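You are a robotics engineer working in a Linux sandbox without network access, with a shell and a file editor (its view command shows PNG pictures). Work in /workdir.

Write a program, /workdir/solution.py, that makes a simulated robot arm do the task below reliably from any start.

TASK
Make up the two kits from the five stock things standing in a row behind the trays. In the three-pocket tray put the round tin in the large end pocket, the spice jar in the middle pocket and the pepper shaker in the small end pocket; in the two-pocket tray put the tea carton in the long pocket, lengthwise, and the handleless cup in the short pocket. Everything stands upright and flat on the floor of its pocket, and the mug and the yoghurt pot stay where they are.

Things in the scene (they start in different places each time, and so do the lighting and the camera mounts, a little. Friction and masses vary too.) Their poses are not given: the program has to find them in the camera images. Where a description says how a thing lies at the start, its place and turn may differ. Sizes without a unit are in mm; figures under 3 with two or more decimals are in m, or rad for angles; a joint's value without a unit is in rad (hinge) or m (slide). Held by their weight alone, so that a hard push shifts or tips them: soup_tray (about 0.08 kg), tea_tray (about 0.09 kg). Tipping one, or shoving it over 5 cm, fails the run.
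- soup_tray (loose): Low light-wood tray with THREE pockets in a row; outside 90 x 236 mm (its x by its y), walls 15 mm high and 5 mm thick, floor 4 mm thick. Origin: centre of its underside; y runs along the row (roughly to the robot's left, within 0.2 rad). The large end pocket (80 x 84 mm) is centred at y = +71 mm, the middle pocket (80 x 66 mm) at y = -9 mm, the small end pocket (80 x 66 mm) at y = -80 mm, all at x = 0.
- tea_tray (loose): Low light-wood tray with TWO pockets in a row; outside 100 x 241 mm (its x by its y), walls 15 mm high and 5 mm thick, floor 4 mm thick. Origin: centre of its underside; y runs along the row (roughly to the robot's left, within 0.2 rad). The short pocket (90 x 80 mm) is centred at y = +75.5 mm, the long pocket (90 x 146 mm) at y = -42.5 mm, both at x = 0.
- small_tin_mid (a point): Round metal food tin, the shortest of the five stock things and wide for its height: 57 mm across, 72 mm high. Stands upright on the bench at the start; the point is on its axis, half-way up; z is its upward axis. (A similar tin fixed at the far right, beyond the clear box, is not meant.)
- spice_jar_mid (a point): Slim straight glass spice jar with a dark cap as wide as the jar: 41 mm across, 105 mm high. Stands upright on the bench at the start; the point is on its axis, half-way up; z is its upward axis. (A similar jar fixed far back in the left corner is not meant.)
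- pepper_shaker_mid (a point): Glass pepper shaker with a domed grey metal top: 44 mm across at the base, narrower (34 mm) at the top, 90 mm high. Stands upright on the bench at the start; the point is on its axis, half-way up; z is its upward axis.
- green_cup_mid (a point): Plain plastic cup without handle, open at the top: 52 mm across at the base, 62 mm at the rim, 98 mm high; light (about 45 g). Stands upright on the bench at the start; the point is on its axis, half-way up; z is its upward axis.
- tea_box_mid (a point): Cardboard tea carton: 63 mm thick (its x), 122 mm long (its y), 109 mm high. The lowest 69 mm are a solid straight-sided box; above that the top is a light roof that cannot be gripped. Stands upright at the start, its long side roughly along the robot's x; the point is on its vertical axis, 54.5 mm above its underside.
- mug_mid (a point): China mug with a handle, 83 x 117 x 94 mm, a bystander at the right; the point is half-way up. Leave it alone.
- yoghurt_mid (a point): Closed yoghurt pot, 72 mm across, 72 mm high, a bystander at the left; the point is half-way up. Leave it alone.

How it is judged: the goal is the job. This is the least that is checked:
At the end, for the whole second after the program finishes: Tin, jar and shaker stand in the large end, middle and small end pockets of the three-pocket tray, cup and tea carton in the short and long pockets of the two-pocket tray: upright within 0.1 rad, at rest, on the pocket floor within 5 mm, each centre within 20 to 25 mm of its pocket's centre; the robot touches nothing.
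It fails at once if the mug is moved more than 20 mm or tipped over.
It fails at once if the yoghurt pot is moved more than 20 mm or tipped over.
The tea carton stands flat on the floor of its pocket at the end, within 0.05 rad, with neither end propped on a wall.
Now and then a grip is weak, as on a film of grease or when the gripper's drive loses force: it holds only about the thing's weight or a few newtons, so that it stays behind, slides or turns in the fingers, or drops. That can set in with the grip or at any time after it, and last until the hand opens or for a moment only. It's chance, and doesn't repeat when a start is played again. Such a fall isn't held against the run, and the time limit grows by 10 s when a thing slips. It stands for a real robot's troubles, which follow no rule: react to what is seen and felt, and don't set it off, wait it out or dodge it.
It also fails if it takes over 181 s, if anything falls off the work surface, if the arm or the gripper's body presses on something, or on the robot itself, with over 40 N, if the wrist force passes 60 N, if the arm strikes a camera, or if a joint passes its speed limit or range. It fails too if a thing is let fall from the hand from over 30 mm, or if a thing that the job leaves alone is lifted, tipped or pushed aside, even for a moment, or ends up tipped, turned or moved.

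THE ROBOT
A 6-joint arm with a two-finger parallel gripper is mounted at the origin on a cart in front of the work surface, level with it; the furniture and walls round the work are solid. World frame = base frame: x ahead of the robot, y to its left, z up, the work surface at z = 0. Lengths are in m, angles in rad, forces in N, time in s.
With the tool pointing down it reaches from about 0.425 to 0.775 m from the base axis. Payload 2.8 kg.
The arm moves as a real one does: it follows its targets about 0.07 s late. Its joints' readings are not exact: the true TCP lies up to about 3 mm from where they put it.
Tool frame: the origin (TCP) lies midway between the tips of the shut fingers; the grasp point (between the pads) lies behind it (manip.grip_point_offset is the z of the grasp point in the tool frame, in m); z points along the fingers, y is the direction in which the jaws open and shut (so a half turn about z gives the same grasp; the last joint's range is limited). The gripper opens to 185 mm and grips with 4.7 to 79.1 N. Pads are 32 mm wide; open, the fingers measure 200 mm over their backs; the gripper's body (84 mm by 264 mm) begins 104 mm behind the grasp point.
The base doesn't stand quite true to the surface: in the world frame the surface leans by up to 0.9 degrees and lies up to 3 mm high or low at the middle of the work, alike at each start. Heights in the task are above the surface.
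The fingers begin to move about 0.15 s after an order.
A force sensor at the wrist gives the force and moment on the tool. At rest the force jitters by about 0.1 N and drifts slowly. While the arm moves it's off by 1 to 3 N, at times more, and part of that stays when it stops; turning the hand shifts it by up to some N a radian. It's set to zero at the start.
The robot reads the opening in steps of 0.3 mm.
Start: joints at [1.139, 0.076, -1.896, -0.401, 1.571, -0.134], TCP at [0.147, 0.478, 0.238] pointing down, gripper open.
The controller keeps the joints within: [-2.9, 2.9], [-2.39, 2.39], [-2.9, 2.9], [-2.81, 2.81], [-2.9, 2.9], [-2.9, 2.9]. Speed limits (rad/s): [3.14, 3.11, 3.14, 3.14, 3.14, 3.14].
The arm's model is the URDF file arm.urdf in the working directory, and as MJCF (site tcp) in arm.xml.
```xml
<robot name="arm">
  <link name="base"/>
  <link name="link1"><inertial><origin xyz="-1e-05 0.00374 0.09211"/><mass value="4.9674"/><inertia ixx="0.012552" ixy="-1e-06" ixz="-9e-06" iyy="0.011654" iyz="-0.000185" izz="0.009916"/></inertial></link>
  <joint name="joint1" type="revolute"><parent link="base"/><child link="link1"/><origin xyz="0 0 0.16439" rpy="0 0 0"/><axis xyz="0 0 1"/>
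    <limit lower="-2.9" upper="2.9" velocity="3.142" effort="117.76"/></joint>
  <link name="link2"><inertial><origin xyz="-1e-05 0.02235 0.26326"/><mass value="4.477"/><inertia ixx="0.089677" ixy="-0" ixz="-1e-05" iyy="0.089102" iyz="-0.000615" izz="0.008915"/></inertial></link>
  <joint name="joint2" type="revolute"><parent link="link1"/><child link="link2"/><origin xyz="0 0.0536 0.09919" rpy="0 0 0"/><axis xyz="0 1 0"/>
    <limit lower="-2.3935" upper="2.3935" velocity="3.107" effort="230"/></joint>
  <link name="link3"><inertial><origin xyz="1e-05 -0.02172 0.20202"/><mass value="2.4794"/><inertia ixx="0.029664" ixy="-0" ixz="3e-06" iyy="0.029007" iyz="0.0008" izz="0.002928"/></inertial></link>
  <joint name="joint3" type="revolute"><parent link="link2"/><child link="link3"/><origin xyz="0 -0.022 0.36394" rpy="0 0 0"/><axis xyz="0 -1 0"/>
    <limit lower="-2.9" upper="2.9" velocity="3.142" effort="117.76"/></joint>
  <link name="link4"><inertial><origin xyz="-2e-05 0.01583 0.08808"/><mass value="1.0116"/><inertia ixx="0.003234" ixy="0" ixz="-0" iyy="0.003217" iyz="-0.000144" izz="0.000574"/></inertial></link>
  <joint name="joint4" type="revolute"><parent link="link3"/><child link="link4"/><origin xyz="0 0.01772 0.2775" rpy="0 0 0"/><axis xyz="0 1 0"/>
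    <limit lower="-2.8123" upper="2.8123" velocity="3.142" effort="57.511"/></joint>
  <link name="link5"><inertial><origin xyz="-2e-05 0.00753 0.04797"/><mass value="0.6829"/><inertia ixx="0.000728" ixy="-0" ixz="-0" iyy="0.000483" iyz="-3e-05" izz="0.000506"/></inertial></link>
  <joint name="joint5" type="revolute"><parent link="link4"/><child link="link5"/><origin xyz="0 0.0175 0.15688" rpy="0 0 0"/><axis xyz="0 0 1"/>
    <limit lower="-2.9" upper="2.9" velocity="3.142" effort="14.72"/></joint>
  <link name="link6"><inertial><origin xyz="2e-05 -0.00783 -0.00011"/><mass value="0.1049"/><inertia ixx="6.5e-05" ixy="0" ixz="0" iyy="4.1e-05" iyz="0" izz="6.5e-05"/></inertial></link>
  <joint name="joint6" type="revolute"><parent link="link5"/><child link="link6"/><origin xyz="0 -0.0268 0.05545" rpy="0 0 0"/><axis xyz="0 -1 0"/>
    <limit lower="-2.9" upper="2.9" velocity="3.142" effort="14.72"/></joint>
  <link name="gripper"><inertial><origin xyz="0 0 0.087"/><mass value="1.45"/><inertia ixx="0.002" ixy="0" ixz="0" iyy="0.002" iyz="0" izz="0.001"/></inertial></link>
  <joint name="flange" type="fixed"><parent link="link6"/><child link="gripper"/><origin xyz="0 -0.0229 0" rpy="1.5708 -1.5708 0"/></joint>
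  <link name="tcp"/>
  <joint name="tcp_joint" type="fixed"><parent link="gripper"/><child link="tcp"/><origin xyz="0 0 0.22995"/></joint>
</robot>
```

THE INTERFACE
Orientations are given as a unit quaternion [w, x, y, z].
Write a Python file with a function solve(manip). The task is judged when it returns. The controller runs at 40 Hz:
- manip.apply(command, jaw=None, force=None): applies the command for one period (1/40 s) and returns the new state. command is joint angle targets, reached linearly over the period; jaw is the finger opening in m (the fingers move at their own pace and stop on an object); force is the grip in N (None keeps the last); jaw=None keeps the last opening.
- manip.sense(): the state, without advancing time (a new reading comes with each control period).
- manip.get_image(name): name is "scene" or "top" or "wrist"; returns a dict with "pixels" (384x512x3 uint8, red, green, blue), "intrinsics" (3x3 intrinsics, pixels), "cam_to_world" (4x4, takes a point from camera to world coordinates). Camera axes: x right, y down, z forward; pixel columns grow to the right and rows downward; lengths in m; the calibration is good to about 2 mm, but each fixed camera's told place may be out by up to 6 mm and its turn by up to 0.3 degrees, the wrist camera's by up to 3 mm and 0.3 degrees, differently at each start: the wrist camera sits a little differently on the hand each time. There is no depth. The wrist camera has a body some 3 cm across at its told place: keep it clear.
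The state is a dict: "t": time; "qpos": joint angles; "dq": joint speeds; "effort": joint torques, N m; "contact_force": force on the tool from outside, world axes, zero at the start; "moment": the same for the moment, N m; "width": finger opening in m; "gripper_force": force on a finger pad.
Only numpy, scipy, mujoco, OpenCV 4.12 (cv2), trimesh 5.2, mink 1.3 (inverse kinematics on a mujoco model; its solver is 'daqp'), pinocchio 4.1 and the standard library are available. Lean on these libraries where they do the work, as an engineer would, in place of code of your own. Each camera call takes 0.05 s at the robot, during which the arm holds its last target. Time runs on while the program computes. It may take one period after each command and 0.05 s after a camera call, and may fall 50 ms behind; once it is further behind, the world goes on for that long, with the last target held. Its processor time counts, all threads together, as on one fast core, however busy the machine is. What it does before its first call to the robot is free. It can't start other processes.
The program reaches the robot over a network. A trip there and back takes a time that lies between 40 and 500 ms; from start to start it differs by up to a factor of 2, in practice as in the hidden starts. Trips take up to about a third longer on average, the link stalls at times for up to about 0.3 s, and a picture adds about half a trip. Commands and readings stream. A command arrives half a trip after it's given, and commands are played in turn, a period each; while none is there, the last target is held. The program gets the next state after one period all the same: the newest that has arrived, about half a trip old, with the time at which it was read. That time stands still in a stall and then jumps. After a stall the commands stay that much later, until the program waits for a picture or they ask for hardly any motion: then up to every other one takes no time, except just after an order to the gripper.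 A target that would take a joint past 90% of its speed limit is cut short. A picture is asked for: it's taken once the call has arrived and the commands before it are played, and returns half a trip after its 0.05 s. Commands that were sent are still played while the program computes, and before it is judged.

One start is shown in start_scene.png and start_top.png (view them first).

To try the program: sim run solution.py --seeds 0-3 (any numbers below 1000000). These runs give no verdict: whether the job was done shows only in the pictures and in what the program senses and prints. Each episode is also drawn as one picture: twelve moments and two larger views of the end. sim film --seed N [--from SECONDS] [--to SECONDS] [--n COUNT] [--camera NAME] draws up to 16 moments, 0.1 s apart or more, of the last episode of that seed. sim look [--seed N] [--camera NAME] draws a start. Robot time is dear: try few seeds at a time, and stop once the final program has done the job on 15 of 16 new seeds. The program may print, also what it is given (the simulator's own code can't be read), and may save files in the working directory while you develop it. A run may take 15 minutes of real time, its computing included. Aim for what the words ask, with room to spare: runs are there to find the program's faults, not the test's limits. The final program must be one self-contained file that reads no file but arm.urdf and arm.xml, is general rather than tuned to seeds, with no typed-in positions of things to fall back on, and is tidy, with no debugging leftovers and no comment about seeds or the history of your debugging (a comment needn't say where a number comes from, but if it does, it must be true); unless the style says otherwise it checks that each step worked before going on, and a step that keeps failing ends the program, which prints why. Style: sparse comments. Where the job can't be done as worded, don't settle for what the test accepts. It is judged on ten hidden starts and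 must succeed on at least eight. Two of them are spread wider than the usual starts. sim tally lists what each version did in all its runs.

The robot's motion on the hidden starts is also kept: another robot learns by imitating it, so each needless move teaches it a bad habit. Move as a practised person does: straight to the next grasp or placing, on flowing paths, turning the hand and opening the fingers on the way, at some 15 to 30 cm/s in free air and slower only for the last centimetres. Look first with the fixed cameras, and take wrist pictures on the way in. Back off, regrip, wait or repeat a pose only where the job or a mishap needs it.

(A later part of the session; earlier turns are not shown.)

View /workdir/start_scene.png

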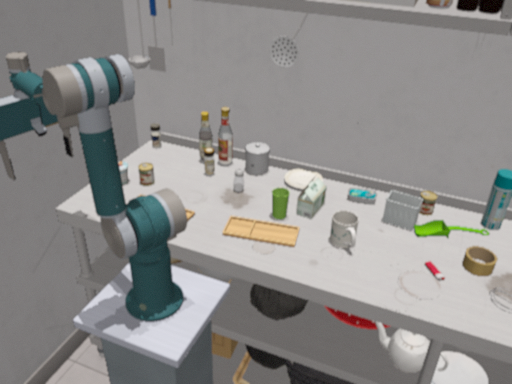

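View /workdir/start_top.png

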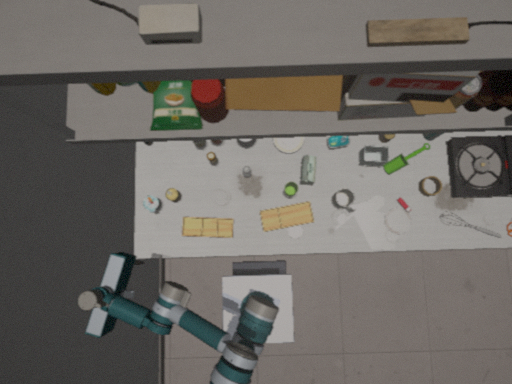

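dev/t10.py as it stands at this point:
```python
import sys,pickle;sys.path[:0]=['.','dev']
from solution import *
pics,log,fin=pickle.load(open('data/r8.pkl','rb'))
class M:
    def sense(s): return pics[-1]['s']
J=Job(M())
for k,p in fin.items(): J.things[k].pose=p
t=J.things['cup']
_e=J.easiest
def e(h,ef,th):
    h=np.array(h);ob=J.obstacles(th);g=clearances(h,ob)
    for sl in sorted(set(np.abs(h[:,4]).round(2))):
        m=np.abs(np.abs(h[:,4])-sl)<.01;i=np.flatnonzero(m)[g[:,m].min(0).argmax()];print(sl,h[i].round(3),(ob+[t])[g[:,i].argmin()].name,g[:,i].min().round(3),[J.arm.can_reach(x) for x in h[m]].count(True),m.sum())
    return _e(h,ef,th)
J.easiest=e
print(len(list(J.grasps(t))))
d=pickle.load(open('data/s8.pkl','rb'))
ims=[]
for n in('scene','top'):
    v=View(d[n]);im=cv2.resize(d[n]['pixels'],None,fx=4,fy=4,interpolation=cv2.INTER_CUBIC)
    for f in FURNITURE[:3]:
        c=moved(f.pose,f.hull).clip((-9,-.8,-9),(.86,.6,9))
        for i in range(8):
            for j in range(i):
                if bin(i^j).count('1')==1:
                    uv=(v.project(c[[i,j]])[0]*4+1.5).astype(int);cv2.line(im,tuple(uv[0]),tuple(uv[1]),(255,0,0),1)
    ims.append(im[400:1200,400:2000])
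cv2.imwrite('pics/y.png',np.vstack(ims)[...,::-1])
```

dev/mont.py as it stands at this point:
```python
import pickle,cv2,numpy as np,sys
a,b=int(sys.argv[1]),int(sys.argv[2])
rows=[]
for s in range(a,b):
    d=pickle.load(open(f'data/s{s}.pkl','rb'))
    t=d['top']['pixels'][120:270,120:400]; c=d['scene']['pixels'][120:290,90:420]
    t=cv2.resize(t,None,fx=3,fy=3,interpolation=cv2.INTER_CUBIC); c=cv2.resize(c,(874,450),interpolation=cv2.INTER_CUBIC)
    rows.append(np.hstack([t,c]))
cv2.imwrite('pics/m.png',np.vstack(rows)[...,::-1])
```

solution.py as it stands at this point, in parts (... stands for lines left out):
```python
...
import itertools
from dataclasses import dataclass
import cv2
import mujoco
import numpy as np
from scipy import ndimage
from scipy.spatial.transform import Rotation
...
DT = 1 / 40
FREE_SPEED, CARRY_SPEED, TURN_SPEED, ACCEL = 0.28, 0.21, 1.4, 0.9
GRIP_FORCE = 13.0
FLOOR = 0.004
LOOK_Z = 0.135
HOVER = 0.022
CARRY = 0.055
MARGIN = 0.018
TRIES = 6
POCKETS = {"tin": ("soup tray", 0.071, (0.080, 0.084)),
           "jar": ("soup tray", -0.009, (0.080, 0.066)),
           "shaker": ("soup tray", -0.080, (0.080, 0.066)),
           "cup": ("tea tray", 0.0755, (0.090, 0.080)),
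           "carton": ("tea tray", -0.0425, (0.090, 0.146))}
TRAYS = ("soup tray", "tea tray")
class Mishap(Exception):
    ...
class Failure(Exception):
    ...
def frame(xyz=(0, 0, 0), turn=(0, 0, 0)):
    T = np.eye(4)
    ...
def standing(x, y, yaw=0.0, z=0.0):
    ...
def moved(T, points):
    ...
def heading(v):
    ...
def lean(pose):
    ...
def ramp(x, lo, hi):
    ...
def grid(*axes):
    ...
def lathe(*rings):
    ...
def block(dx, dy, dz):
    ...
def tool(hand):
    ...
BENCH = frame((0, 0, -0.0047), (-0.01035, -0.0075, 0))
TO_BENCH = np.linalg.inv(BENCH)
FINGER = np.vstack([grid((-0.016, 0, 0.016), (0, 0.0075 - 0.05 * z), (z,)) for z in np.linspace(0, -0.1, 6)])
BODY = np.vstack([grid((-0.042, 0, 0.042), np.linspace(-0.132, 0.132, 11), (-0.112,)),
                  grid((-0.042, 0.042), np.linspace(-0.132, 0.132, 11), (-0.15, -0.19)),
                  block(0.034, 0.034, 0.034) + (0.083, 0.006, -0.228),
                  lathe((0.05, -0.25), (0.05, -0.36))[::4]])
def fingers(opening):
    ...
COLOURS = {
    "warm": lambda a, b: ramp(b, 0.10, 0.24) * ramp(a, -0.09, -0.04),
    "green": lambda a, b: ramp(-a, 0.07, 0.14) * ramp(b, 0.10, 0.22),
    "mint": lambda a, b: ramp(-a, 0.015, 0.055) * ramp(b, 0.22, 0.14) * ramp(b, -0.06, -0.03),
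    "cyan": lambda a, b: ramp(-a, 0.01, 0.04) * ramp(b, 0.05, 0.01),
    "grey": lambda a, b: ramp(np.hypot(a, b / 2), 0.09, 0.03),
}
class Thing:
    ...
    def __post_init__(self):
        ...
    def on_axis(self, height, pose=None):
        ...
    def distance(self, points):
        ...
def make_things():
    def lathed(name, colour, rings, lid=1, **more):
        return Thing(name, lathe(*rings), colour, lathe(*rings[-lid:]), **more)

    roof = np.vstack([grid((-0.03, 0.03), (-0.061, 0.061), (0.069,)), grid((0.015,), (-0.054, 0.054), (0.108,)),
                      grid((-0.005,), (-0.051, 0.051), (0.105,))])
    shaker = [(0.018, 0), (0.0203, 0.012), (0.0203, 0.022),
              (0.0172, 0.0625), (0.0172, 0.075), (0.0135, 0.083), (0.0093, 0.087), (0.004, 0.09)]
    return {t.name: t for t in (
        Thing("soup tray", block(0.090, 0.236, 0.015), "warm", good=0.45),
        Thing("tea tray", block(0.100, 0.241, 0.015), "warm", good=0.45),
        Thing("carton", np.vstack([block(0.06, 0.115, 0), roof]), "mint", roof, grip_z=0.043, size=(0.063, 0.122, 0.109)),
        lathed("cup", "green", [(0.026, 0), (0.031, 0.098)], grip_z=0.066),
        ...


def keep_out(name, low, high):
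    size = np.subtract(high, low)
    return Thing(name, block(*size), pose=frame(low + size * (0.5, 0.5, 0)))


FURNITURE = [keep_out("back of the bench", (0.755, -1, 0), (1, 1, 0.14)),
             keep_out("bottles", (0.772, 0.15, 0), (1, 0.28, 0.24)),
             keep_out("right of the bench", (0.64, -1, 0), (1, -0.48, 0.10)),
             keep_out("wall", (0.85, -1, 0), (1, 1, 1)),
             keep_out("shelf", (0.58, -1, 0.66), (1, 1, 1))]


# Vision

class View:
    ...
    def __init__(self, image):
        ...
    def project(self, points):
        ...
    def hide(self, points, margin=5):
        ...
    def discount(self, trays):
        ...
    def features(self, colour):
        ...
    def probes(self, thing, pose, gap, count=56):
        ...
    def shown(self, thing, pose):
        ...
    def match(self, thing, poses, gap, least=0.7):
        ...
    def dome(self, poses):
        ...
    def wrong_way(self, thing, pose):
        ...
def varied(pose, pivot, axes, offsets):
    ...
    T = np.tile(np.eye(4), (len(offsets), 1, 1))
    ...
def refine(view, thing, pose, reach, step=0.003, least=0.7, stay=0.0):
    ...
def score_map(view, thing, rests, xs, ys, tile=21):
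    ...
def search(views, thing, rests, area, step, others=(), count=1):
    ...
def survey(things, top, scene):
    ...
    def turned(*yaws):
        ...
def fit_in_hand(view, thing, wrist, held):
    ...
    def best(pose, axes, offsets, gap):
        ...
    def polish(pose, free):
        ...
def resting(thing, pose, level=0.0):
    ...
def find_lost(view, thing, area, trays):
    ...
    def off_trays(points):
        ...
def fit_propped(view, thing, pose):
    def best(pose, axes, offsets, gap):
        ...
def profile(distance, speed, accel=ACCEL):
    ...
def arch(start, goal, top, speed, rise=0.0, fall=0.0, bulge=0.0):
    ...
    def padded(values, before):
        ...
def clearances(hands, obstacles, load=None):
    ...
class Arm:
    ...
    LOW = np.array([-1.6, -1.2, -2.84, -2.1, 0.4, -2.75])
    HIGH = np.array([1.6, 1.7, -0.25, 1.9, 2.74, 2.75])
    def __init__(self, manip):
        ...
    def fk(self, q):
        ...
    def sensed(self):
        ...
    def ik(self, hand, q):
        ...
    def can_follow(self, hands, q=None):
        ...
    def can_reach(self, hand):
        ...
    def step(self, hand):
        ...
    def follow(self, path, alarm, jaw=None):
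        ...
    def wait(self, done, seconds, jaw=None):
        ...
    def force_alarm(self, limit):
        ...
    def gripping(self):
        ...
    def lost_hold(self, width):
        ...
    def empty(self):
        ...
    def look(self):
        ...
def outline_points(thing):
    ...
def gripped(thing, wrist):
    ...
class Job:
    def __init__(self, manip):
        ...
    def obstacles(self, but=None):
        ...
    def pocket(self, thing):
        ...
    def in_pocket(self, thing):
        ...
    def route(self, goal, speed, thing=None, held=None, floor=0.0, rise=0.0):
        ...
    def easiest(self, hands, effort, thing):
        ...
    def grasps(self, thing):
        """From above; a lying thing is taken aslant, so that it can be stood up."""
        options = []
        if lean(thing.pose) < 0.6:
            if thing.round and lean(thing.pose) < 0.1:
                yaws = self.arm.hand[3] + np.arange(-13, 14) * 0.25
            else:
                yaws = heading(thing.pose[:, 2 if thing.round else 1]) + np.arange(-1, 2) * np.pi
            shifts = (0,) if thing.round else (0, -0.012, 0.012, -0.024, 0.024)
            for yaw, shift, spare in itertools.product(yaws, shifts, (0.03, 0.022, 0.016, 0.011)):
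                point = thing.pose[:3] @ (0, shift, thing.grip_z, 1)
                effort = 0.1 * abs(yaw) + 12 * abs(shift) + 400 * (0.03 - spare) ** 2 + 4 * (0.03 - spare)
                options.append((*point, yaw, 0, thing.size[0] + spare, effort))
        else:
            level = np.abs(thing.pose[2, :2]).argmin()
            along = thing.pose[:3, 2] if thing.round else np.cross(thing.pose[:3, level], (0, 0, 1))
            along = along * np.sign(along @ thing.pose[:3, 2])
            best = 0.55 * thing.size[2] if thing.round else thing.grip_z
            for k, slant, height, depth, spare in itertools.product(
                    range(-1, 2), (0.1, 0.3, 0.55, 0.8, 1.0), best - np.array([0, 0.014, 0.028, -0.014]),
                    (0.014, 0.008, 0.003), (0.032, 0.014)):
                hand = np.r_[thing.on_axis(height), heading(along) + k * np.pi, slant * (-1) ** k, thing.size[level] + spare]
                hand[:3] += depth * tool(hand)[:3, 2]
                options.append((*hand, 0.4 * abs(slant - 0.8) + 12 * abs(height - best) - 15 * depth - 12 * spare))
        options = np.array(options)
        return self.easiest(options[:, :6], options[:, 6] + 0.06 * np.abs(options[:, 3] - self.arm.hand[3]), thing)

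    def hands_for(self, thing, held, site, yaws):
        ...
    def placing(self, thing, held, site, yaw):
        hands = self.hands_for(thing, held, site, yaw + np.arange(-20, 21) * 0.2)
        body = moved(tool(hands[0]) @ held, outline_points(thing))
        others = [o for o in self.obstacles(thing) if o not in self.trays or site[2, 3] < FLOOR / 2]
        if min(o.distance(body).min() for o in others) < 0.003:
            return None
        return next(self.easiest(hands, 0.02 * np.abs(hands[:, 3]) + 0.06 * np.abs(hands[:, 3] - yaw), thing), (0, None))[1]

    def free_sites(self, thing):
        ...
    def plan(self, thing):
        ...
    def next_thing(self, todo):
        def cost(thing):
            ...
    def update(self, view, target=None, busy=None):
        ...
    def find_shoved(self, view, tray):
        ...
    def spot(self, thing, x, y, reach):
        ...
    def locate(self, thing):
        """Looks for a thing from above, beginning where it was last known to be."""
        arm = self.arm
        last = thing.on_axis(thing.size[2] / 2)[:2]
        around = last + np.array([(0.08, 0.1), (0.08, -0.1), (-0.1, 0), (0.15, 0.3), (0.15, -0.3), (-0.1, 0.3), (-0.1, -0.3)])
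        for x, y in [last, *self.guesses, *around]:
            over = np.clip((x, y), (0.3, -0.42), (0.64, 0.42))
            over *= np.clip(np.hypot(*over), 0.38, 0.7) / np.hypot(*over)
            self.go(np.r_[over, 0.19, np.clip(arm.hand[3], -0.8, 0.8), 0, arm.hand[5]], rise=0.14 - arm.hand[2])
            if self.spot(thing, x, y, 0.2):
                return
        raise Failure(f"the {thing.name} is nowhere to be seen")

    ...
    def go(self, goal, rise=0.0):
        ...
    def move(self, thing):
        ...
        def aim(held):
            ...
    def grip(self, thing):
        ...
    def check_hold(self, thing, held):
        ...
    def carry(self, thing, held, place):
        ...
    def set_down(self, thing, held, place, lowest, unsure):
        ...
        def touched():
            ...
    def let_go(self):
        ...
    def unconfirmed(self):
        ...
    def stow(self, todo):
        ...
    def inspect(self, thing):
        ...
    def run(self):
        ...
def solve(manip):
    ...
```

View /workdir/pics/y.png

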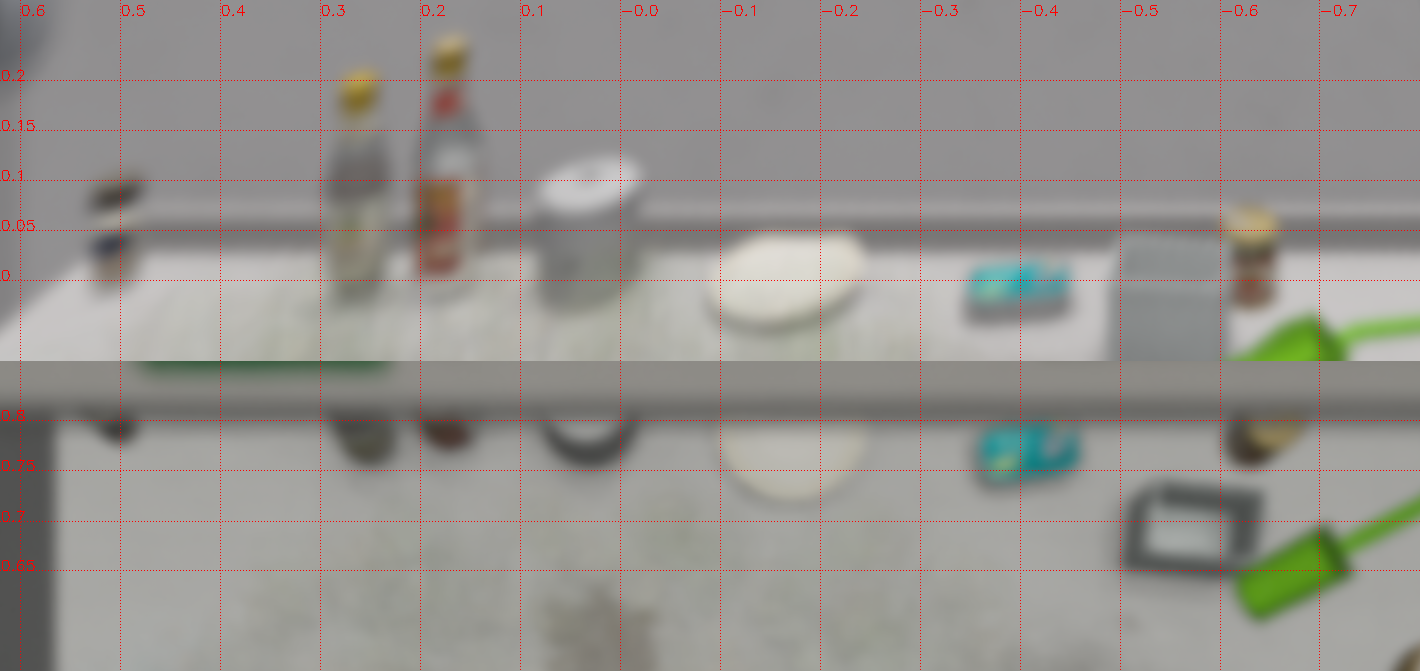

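```bash
cd /workdir && export OMP_NUM_THREADS=1 && python - <<'E'
s=open('solution.py').read()
s=s.replace('''FURNITURE = [keep_out("back of the bench", (0.755, -1, 0), (1, 1, 0.14)),
             keep_out("bottles", (0.772, 0.15, 0), (1, 0.28, 0.24)),
''','''FURNITURE = [keep_out("plate and flat tin", (0.73, -1, 0), (1, -0.08, 0.03)),
             keep_out("canister and far jar", (0.755, -0.025, 0), (1, 1, 0.115)),
             keep_out("bottles", (0.755, 0.13, 0), (1, 0.30, 0.14)),
             keep_out("bottle necks", (0.772, 0.15, 0), (1, 0.28, 0.24)),
''')
open('solution.py','w').write(s)
E
cat > dev/t12.py <<'E'
import sys,pickle,time;sys.path[:0]=['.','dev']
from solution import *
# can the planner deal with a thing lying anywhere between its start and its pocket?
rng=np.random.default_rng(int(sys.argv[1]));res={}
for s in range(int(sys.argv[1]),int(sys.argv[2])):
    d=pickle.load(open(f'data/s{s}.pkl','rb'))
    class M:
        def sense(s): return d['s']
        def apply(s,q,**k): return d['s']
    J=Job(M());survey(J.things,View(d['top']),View(d['scene']));todo=[J.things[k] for k in POCKETS]
    while todo:
        t=J.next_thing(todo);todo.remove(t);gr,pl,_=J.plan(t);J.go(np.r_[gr[:2],.19,gr[3:]]);home=t.pose;end=tool(pl)@gripped(t,tool(gr))
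        for k in range(2):
            for _ in range(50):
                c=home[:2,3]+rng.uniform()*(end[:2,3]-home[:2,3])+rng.normal(0,.03,2)
                t.pose=resting(t,standing(*c,rng.uniform(0,6.28))@frame(turn=(0,np.pi/2,0))@frame((0,0,-t.size[2]/2)))
                if min(o.distance(moved(t.pose,outline_points(t))).min() for o in J.obstacles(t))>0.001: break
            else: continue
            t0=time.time()
            try: g,p,site=J.plan(t);r='pocket' if site is None else 'stand' if lean(site)<1 else 'lay'
            except Mishap: r='none';print(s,t.name,c.round(3),t.pose[:3,2].round(2),len(list(J.grasps(t))))
            res.setdefault(r,[]).append(time.time()-t0)
        t.pose=end
print({k:(len(v),round(max(v),2)) for k,v in res.items()})
E
python dev/t10.py; for a in 0 6 12; do python dev/t12.py $a $((a+6)) & done; wait
```

```text
0.1 [ 0.649 -0.067  0.028 -2.397 -0.1    0.094] cup 0.026 48 72
0.3 [ 0.649 -0.067  0.028 -2.397 -0.3    0.094] cup 0.023 48 72
0.55 [ 0.646 -0.07   0.024 -2.397 -0.55   0.094] wall 0.015 48 72
0.8 [ 0.642 -0.074  0.021 -2.397 -0.8    0.094] wall -0.024 16 72
1.0 [ 0.641 -0.075  0.023 -2.397 -1.     0.094] wall -0.052 0 72
120
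13 carton [0.612 0.175] [-1.    0.01  0.  ] 48
13 carton [0.688 0.198] [1.   0.01 0.  ] 2
{'pocket': (39, 0.29), 'lay': (10, 0.42), 'stand': (9, 0.47), 'none': (2, 0.2)}
{'pocket': (41, 0.46), 'lay': (7, 0.46), 'stand': (12, 0.29)}
8 carton [0.654 0.093] [-0.31  0.95  0.  ] 0
9 tin [0.628 0.237] [0.4  0.92 0.  ] 0
11 cup [0.679 0.148] [ 0.5  -0.87  0.  ] 0
{'pocket': (38, 0.36), 'stand': (12, 0.4), 'lay': (7, 0.56), 'none': (3, 0.06)}
```

```bash
cd /workdir && cp solution.py dev/solution_dbg.py && sed -i '/#DBG/d' solution.py && awk 'length>120{print FILENAME":"FNR": "length}' solution.py; python -m pyflakes solution.py 2>&1 | head; grep -n "#" solution.py; python - <<'E'
import ast,re
s=open('/workdir/solution.py').read();t=ast.parse(s)
names=[n.name for n in ast.walk(t) if isinstance(n,(ast.FunctionDef,ast.ClassDef))]+[x.id for n in ast.walk(t) if isinstance(n,ast.Assign) for tg in n.targets for x in ast.walk(tg) if isinstance(x,ast.Name)]
print({n for n in names if len(re.findall(r'\b'+n+r'\b',s))<2})
E
wc -l solution.py
```

```text
solution.py:157: 122
solution.py:760: 125
solution.py:789: 124
solution.py:886: 126
42:# Geometry
92:# Everything is planned in the frame of the bench top, whose lean was measured by touch.
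108:# Things
110:# Membership of a colour, from log(R/G) and log(sqrt(RG)/B) relative to the bench.
180:# Vision
242:            if colour == "mint" and self.close:  # fill in the carton's print
494:# Motion
540:    # Narrower than the joints' ranges: clear of singular poses and of the arm itself.
648:# The job
677:    # Planning
718:                continue  # blocked by what blocked the last one
830:    # Looking
895:    # Handling
{'__post_init__'}
1065 solution.py
```

```bash
cd /workdir && export OMP_NUM_THREADS=1 && python - <<'E'
s=open('solution.py').read()
def r(a,b):
    global s
    assert s.count(a)==1,a
    s=s.replace(a,b)
r('''"mint", roof, grip_z=0.043, size=(0.063, 0.122, 0.109)),''','''"mint", roof,
              grip_z=0.043, size=(0.063, 0.122, 0.109)),''')
r('''                hand = np.r_[thing.on_axis(height), heading(along) + k * np.pi, slant * (-1) ** k, thing.size[level] + spare]
''','''                yaw = heading(along) + k * np.pi
                hand = np.r_[thing.on_axis(height), yaw, slant * (-1) ** k, thing.size[level] + spare]
''')
r('''        return next(self.easiest(hands, 0.02 * np.abs(hands[:, 3]) + 0.06 * np.abs(hands[:, 3] - yaw), thing), (0, None))[1]
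''','''        effort = 0.02 * np.abs(hands[:, 3]) + 0.06 * np.abs(hands[:, 3] - yaw)
        return next((hand for _, hand in self.easiest(hands, effort, thing)), None)
''')
r('''        around = last + np.array([(0.08, 0.1), (0.08, -0.1), (-0.1, 0), (0.15, 0.3), (0.15, -0.3), (-0.1, 0.3), (-0.1, -0.3)])
''','''        around = last + np.array([(0.08, 0.1), (0.08, -0.1), (-0.1, 0),
                                  (0.15, 0.3), (0.15, -0.3), (-0.1, 0.3), (-0.1, -0.3)])
''')
open('solution.py','w').write(s)
E
python dev/dry.py 0 4 && sim run solution.py --seeds 100-103
```

```text
0 [1.68, 0.85] [1.48, 1.15] 0 ['cup sp30 rm61 h130', 'car sp30 rm50 h55', 'sha sp30 rm70 h55', 'tin sp30 rm47 h55', 'jar sp30 rm71 h55'] 25.45 0.14
1 [1.45, 0.98] [1.49, 1.0] 0 ['jar sp30 rm50 h55', 'tin sp30 rm54 h55', 'cup sp30 rm93 h55', 'car sp30 rm49 h55', 'sha sp30 rm24 h55'] 26.4 0.07
2 [1.41, 1.15] [1.45, 1.12] 0 ['cup sp30 rm35 h55', 'sha sp30 rm37 h55', 'car sp30 rm23 h130', 'jar sp30 rm40 h55', 'tin sp30 rm38 h130'] 30.05 0.08
3 [1.79, 0.84] [1.5, 1.19] 0 ['tin sp30 rm13 h75', 'jar sp30 rm80 h55', 'car sp30 rm19 h55', 'sha sp30 rm33 h130', 'cup sp30 rm53 h130'] 32.125 0.1
seed 100: ran (46.46 s, 4.47 s of it while the program computed)
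  peaks (forces smoothed over 0.04 s; joint_speed as a share of its limit): {'wrist_N': 10.91, 'joint_speed': 0.44}
  printed:
    Both kits are made up.
seed 101: ran (42.52 s, 1.04 s of it while the program computed)
  peaks (forces smoothed over 0.04 s; joint_speed as a share of its limit): {'wrist_N': 12.49, 'joint_speed': 0.4}
  printed:
    Both kits are made up.
seed 102: ran (48.76 s, 1.72 s of it while the program computed)
  peaks (forces smoothed over 0.04 s; joint_speed as a share of its limit): {'wrist_N': 15.25, 'joint_speed': 0.51}
  printed:
    Both kits are made up.
seed 103: ran (45.76 s, 1.1 s of it while the program computed)
  peaks (forces smoothed over 0.04 s; joint_speed as a share of its limit): {'wrist_N': 11.67, 'joint_speed': 0.51}
  printed:
    Both kits are made up.
seed 100 drawn, picture: /workdir/pics/film_84_100.png
seed 101 drawn, picture: /workdir/pics/film_84_101.png
seed 102 drawn, picture: /workdir/pics/film_84_102.png
seed 103 drawn, picture: /workdir/pics/film_84_103.png
4 run
```

View /workdir/pics/film_84_100.png

```bash
cd /workdir && cat > dev/ends.py <<'E'
import sys,glob,cv2,numpy as np
rows=[]
for s in sys.argv[1:]:
    f=max(glob.glob(f'pics/film_*_{s}.png'),key=lambda p:int(p.split('_')[1]));im=cv2.imread(f)
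    w=im[675:,:600];t=cv2.resize(im[675+140:675+320,720:1080],(900,450),interpolation=cv2.INTER_CUBIC);c=cv2.resize(im[450+50:450+185,900+40:900+260],None,fx=450/135,fy=450/135,interpolation=cv2.INTER_CUBIC)
    r=np.hstack([w,t,c]);cv2.putText(r,s,(5,60),0,1.2,(0,0,255),3);rows.append(r)
cv2.imwrite('pics/e.png',np.vstack(rows))
E
python dev/ends.py 100 101 102 103
```

View /workdir/pics/e.png

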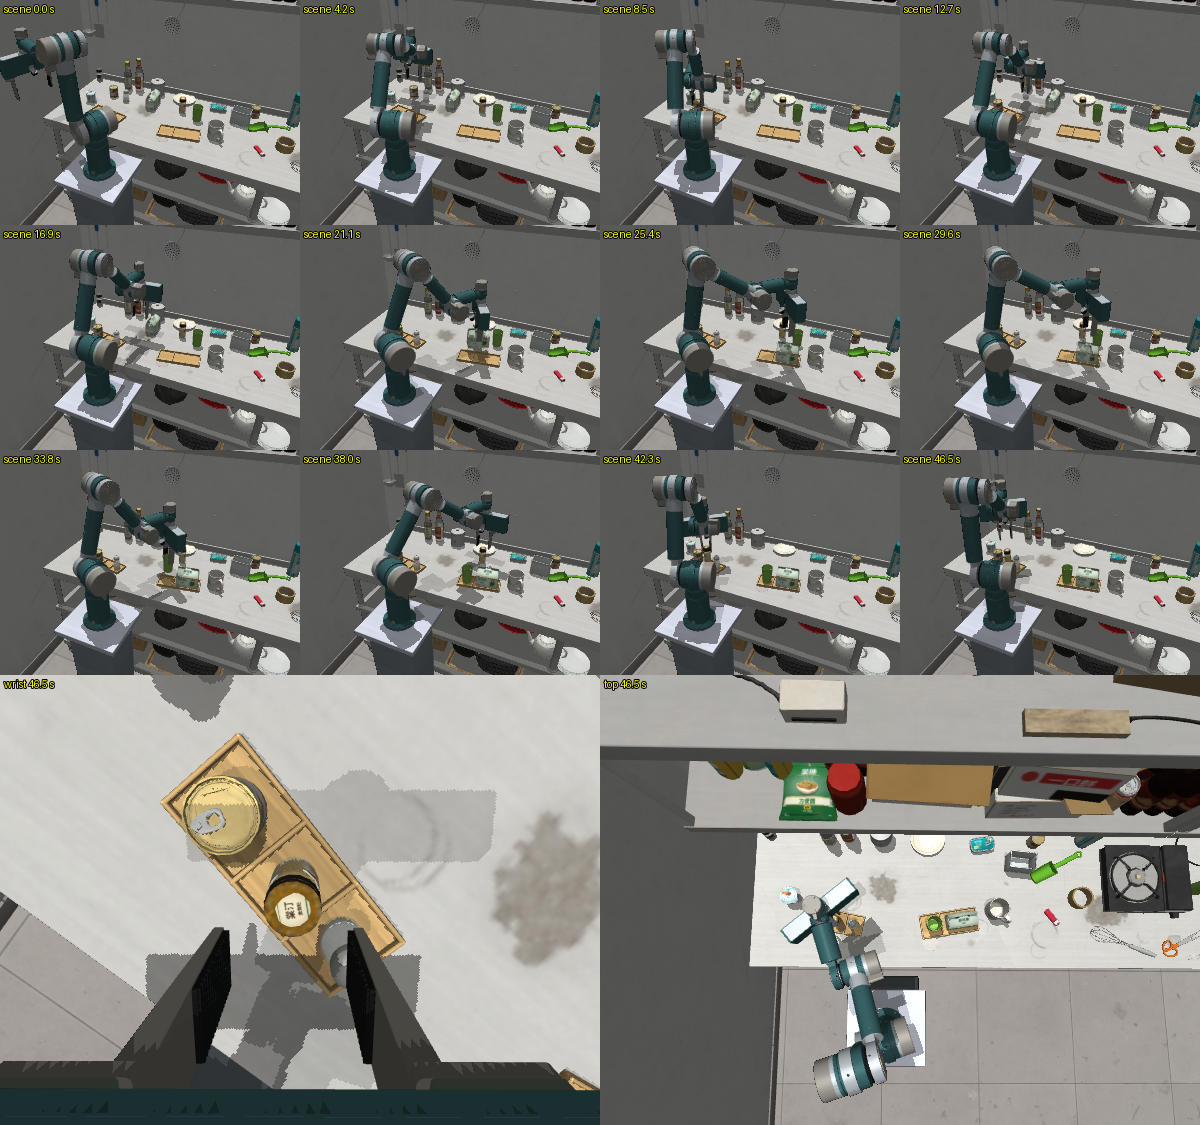

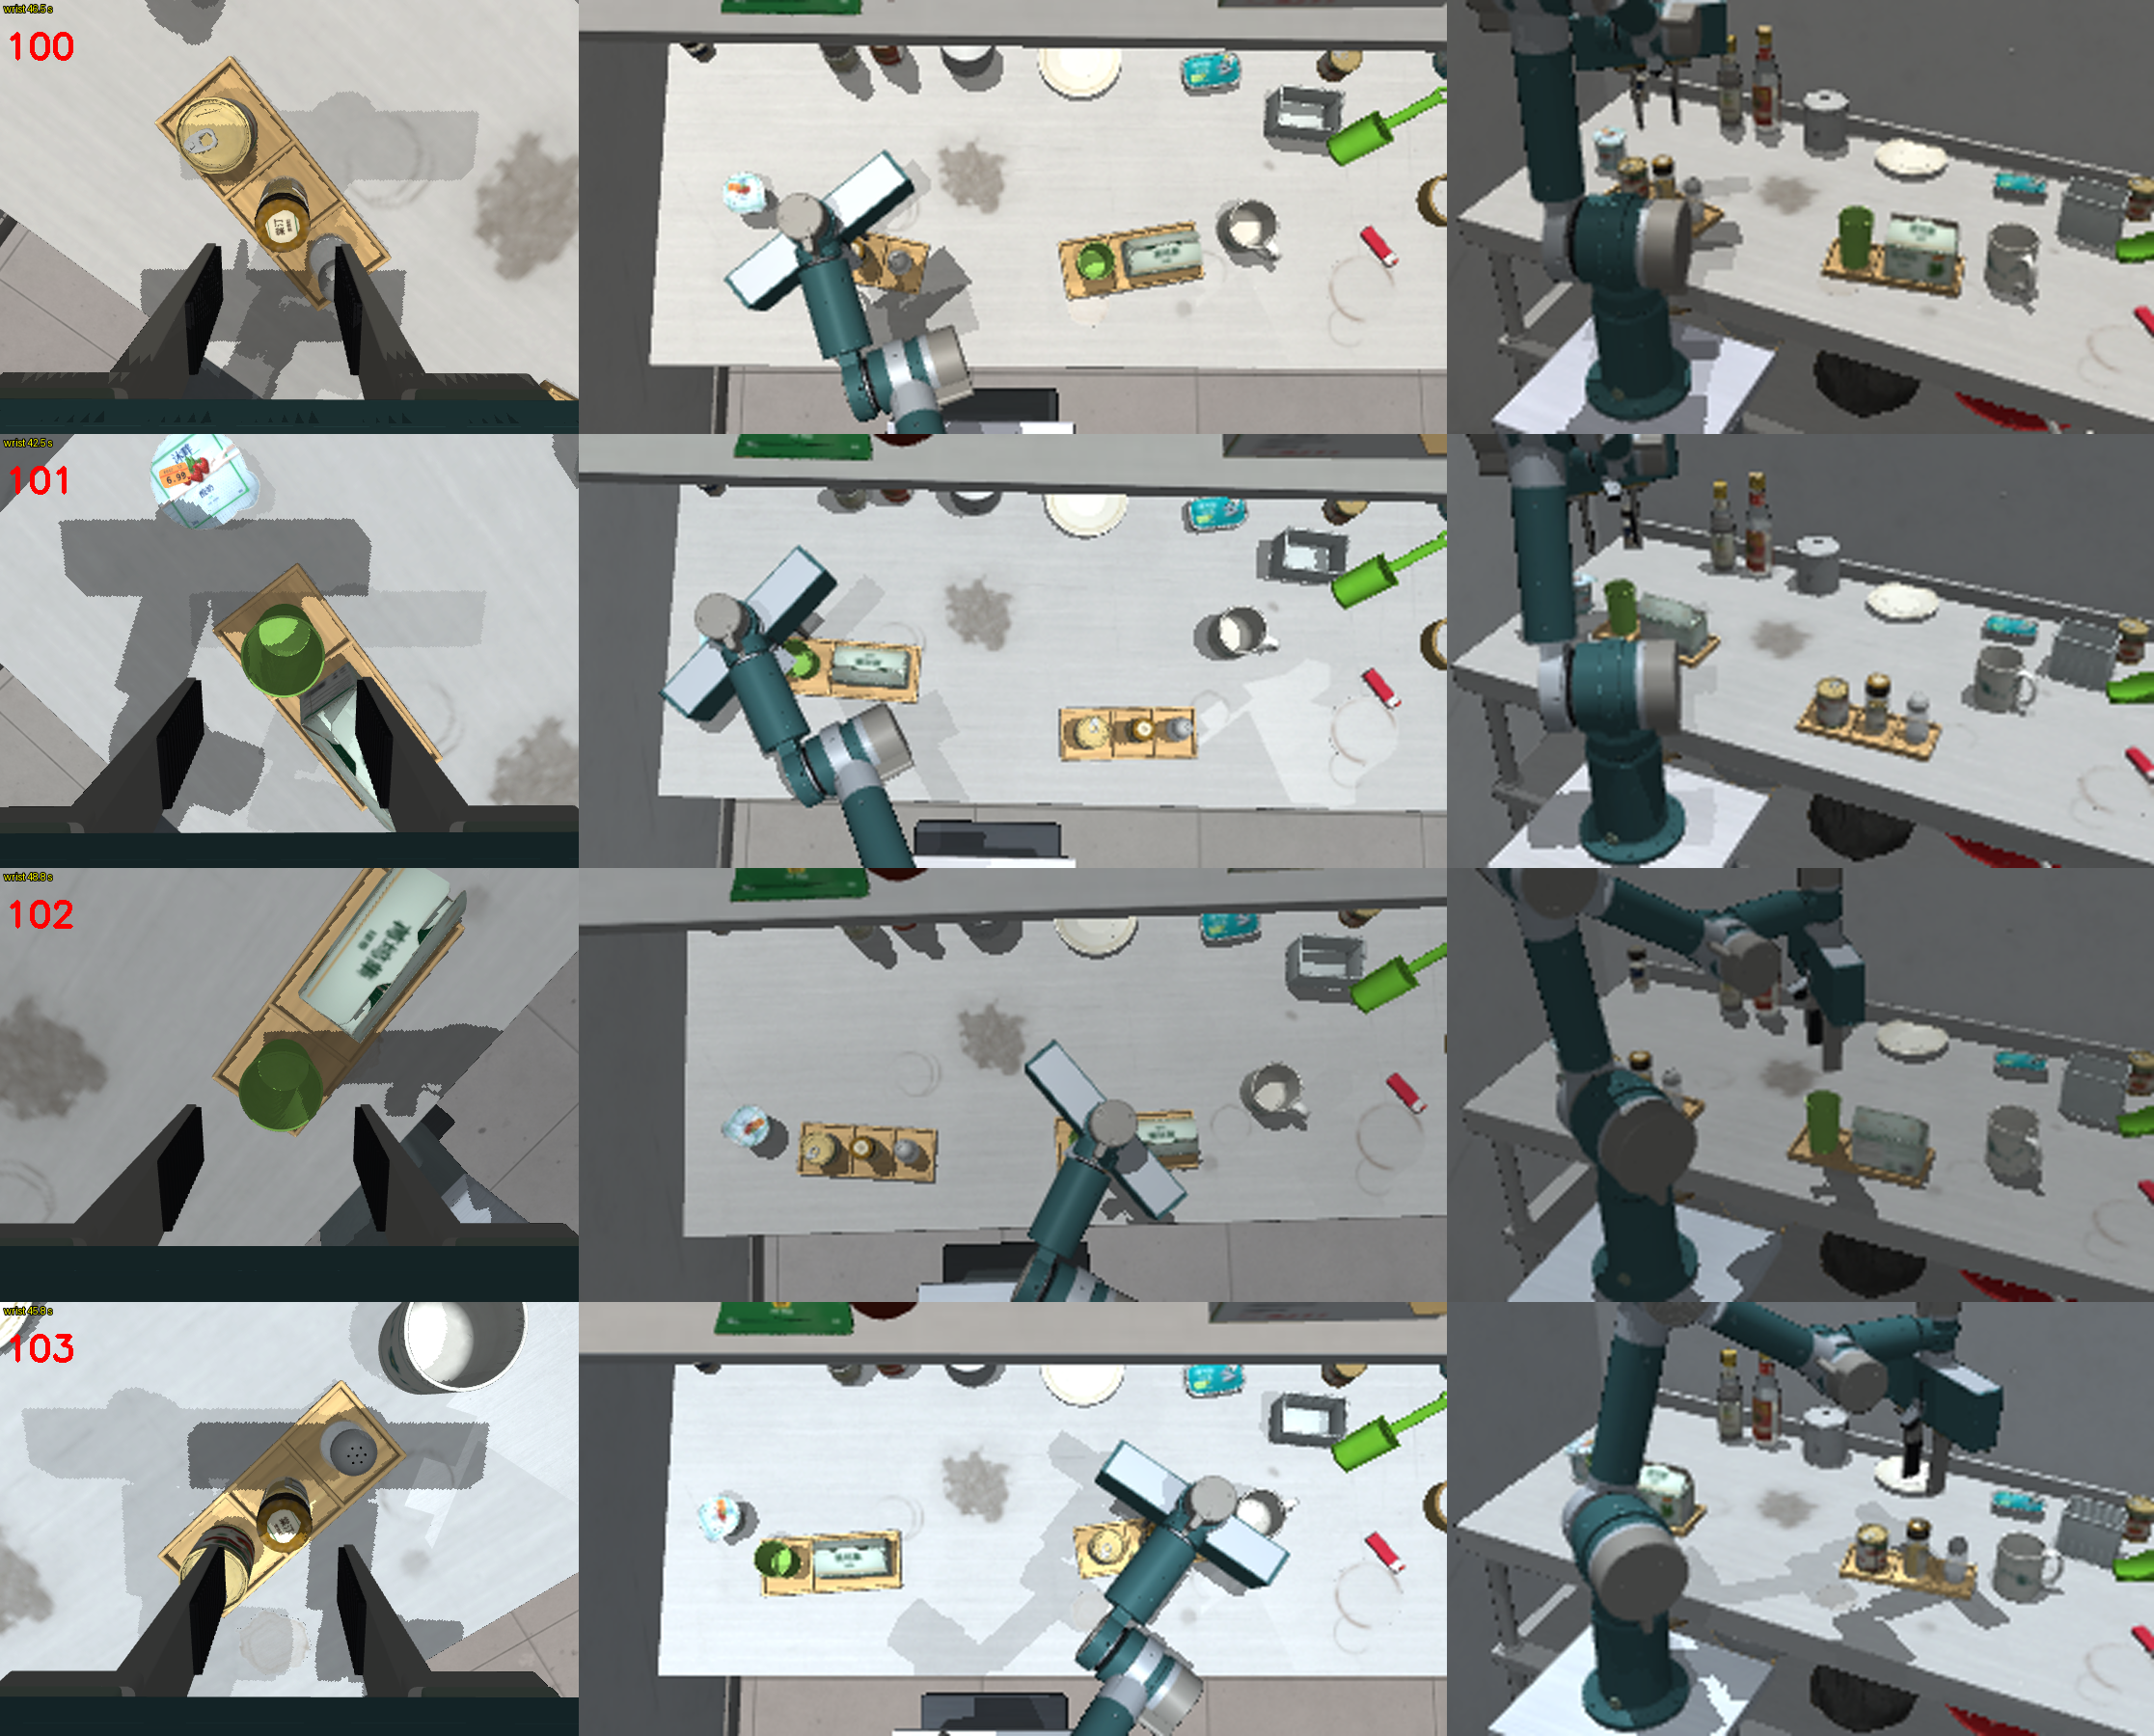

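```bash
cd /workdir && export OMP_NUM_THREADS=1 && cat dev/grab.py; ls data | tail -3; sim film --seed 100 --from 23.5 --to 31.5 --n 12
```

```text
import pickle, time
def solve(manip):
    d={'s':manip.sense()}
    for n in ('top','scene'):
        d[n]=manip.get_image(n)
    pickle.dump(d,open(f'/workdir/data/start_{time.time_ns()}.pkl','wb'))
s9.pkl
w2.pkl
w20.pkl
picture: /workdir/pics/part_0_100.png
```

```bash
cd /workdir && export OMP_NUM_THREADS=1 && sim run dev/grab.py --seeds 100 >/dev/null; mv data/start_*.pkl data/s100.pkl; python dev/dry.py 100 101; python -m cProfile -s cumtime dev/dry.py 100 101 | grep solution.py | head -14
```

View /workdir/pics/part_0_100.png

```text
100 [1.66, 0.91] [1.51, 1.19] 0 ['tin sp30 rm27 h55', 'sha sp30 rm47 h55', 'car sp30 rm50 h55', 'cup sp30 rm36 h75', 'jar sp30 rm71 h55'] 25.3 0.07
     11/4    0.001    0.000    3.535    0.884 solution.py:825(cost)
        1    0.000    0.000    1.244    1.244 solution.py:377(survey)
        8    0.001    0.000    1.205    0.151 solution.py:363(search)
       10    0.010    0.001    1.184    0.118 solution.py:352(score_map)
      450    0.300    0.001    1.156    0.003 solution.py:277(match)
        1    0.000    0.000    0.431    0.431 solution.py:1(<module>)
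      228    0.007    0.000    0.341    0.001 solution.py:530(clearances)
     1916    0.142    0.000    0.308    0.000 solution.py:140(distance)
     1215    0.041    0.000    0.241    0.000 solution.py:509(arch)
       70    0.000    0.000    0.223    0.003 solution.py:730(easiest)
       35    0.001    0.000    0.222    0.006 solution.py:587(can_reach)
      450    0.069    0.000    0.219    0.000 solution.py:248(probes)
     1369    0.036    0.000    0.190    0.000 solution.py:565(ik)
     4556    0.154    0.000    0.163    0.000 solution.py:55(moved)
```

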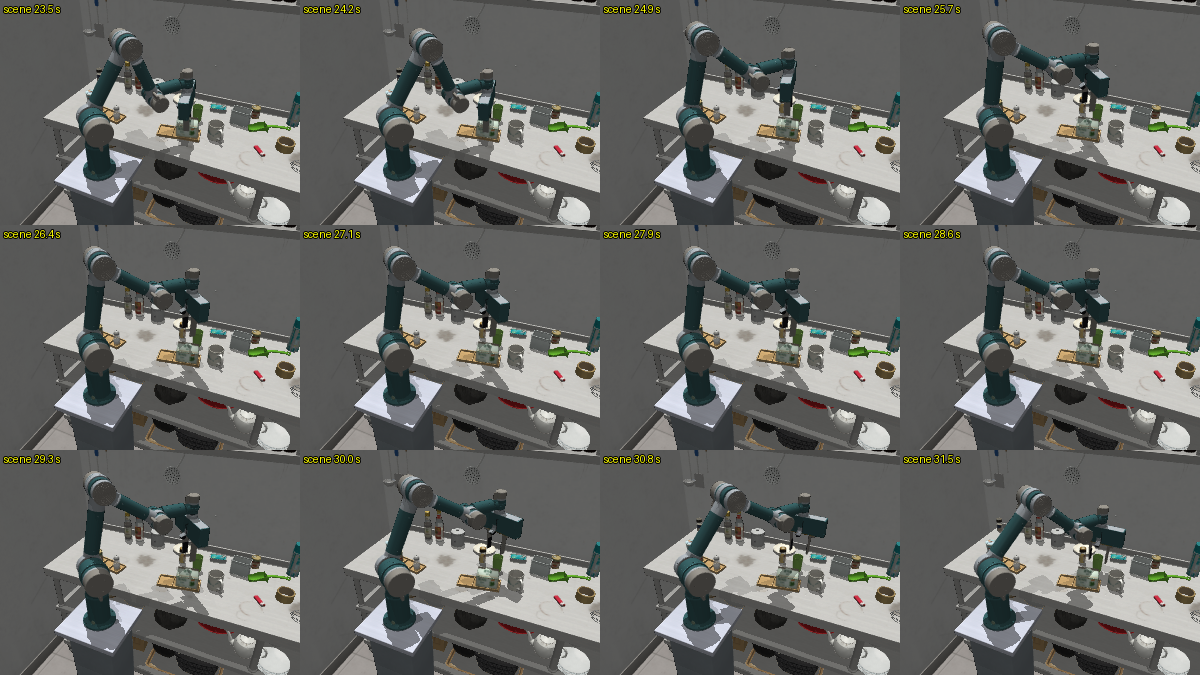

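```bash
cd /workdir && export OMP_NUM_THREADS=1 && cat > dev/t13.py <<'E'
import sys,pickle;sys.path[:0]=['.','dev']
from solution import *
ims=[]
for s in range(60):
    d=pickle.load(open(f'data/s{s}.pkl','rb'));th=make_things();top=View(d['top']);survey(th,top,View(d['scene']))
    m=th['mug'].pose[:3,3];g=np.arange(.1,-.1,-.00125)
    uv=top.project(grid(g,g,(0.06,))+m)[0].astype(np.float32).reshape(160,160,2);im=cv2.remap(d['top']['pixels'],uv,None,cv2.INTER_CUBIC)
    im=np.clip((im.astype(float)-np.median(im))*2+140,0,255).astype(np.uint8)
    cv2.rectangle(im,(80+24,40),(80+64,120),(255,0,0));ims.append(im)
cv2.imwrite('pics/y.png',np.vstack([np.hstack(ims[i:i+12]) for i in range(0,60,12)])[...,::-1])
E
python dev/t13.py
```

View /workdir/pics/y.png

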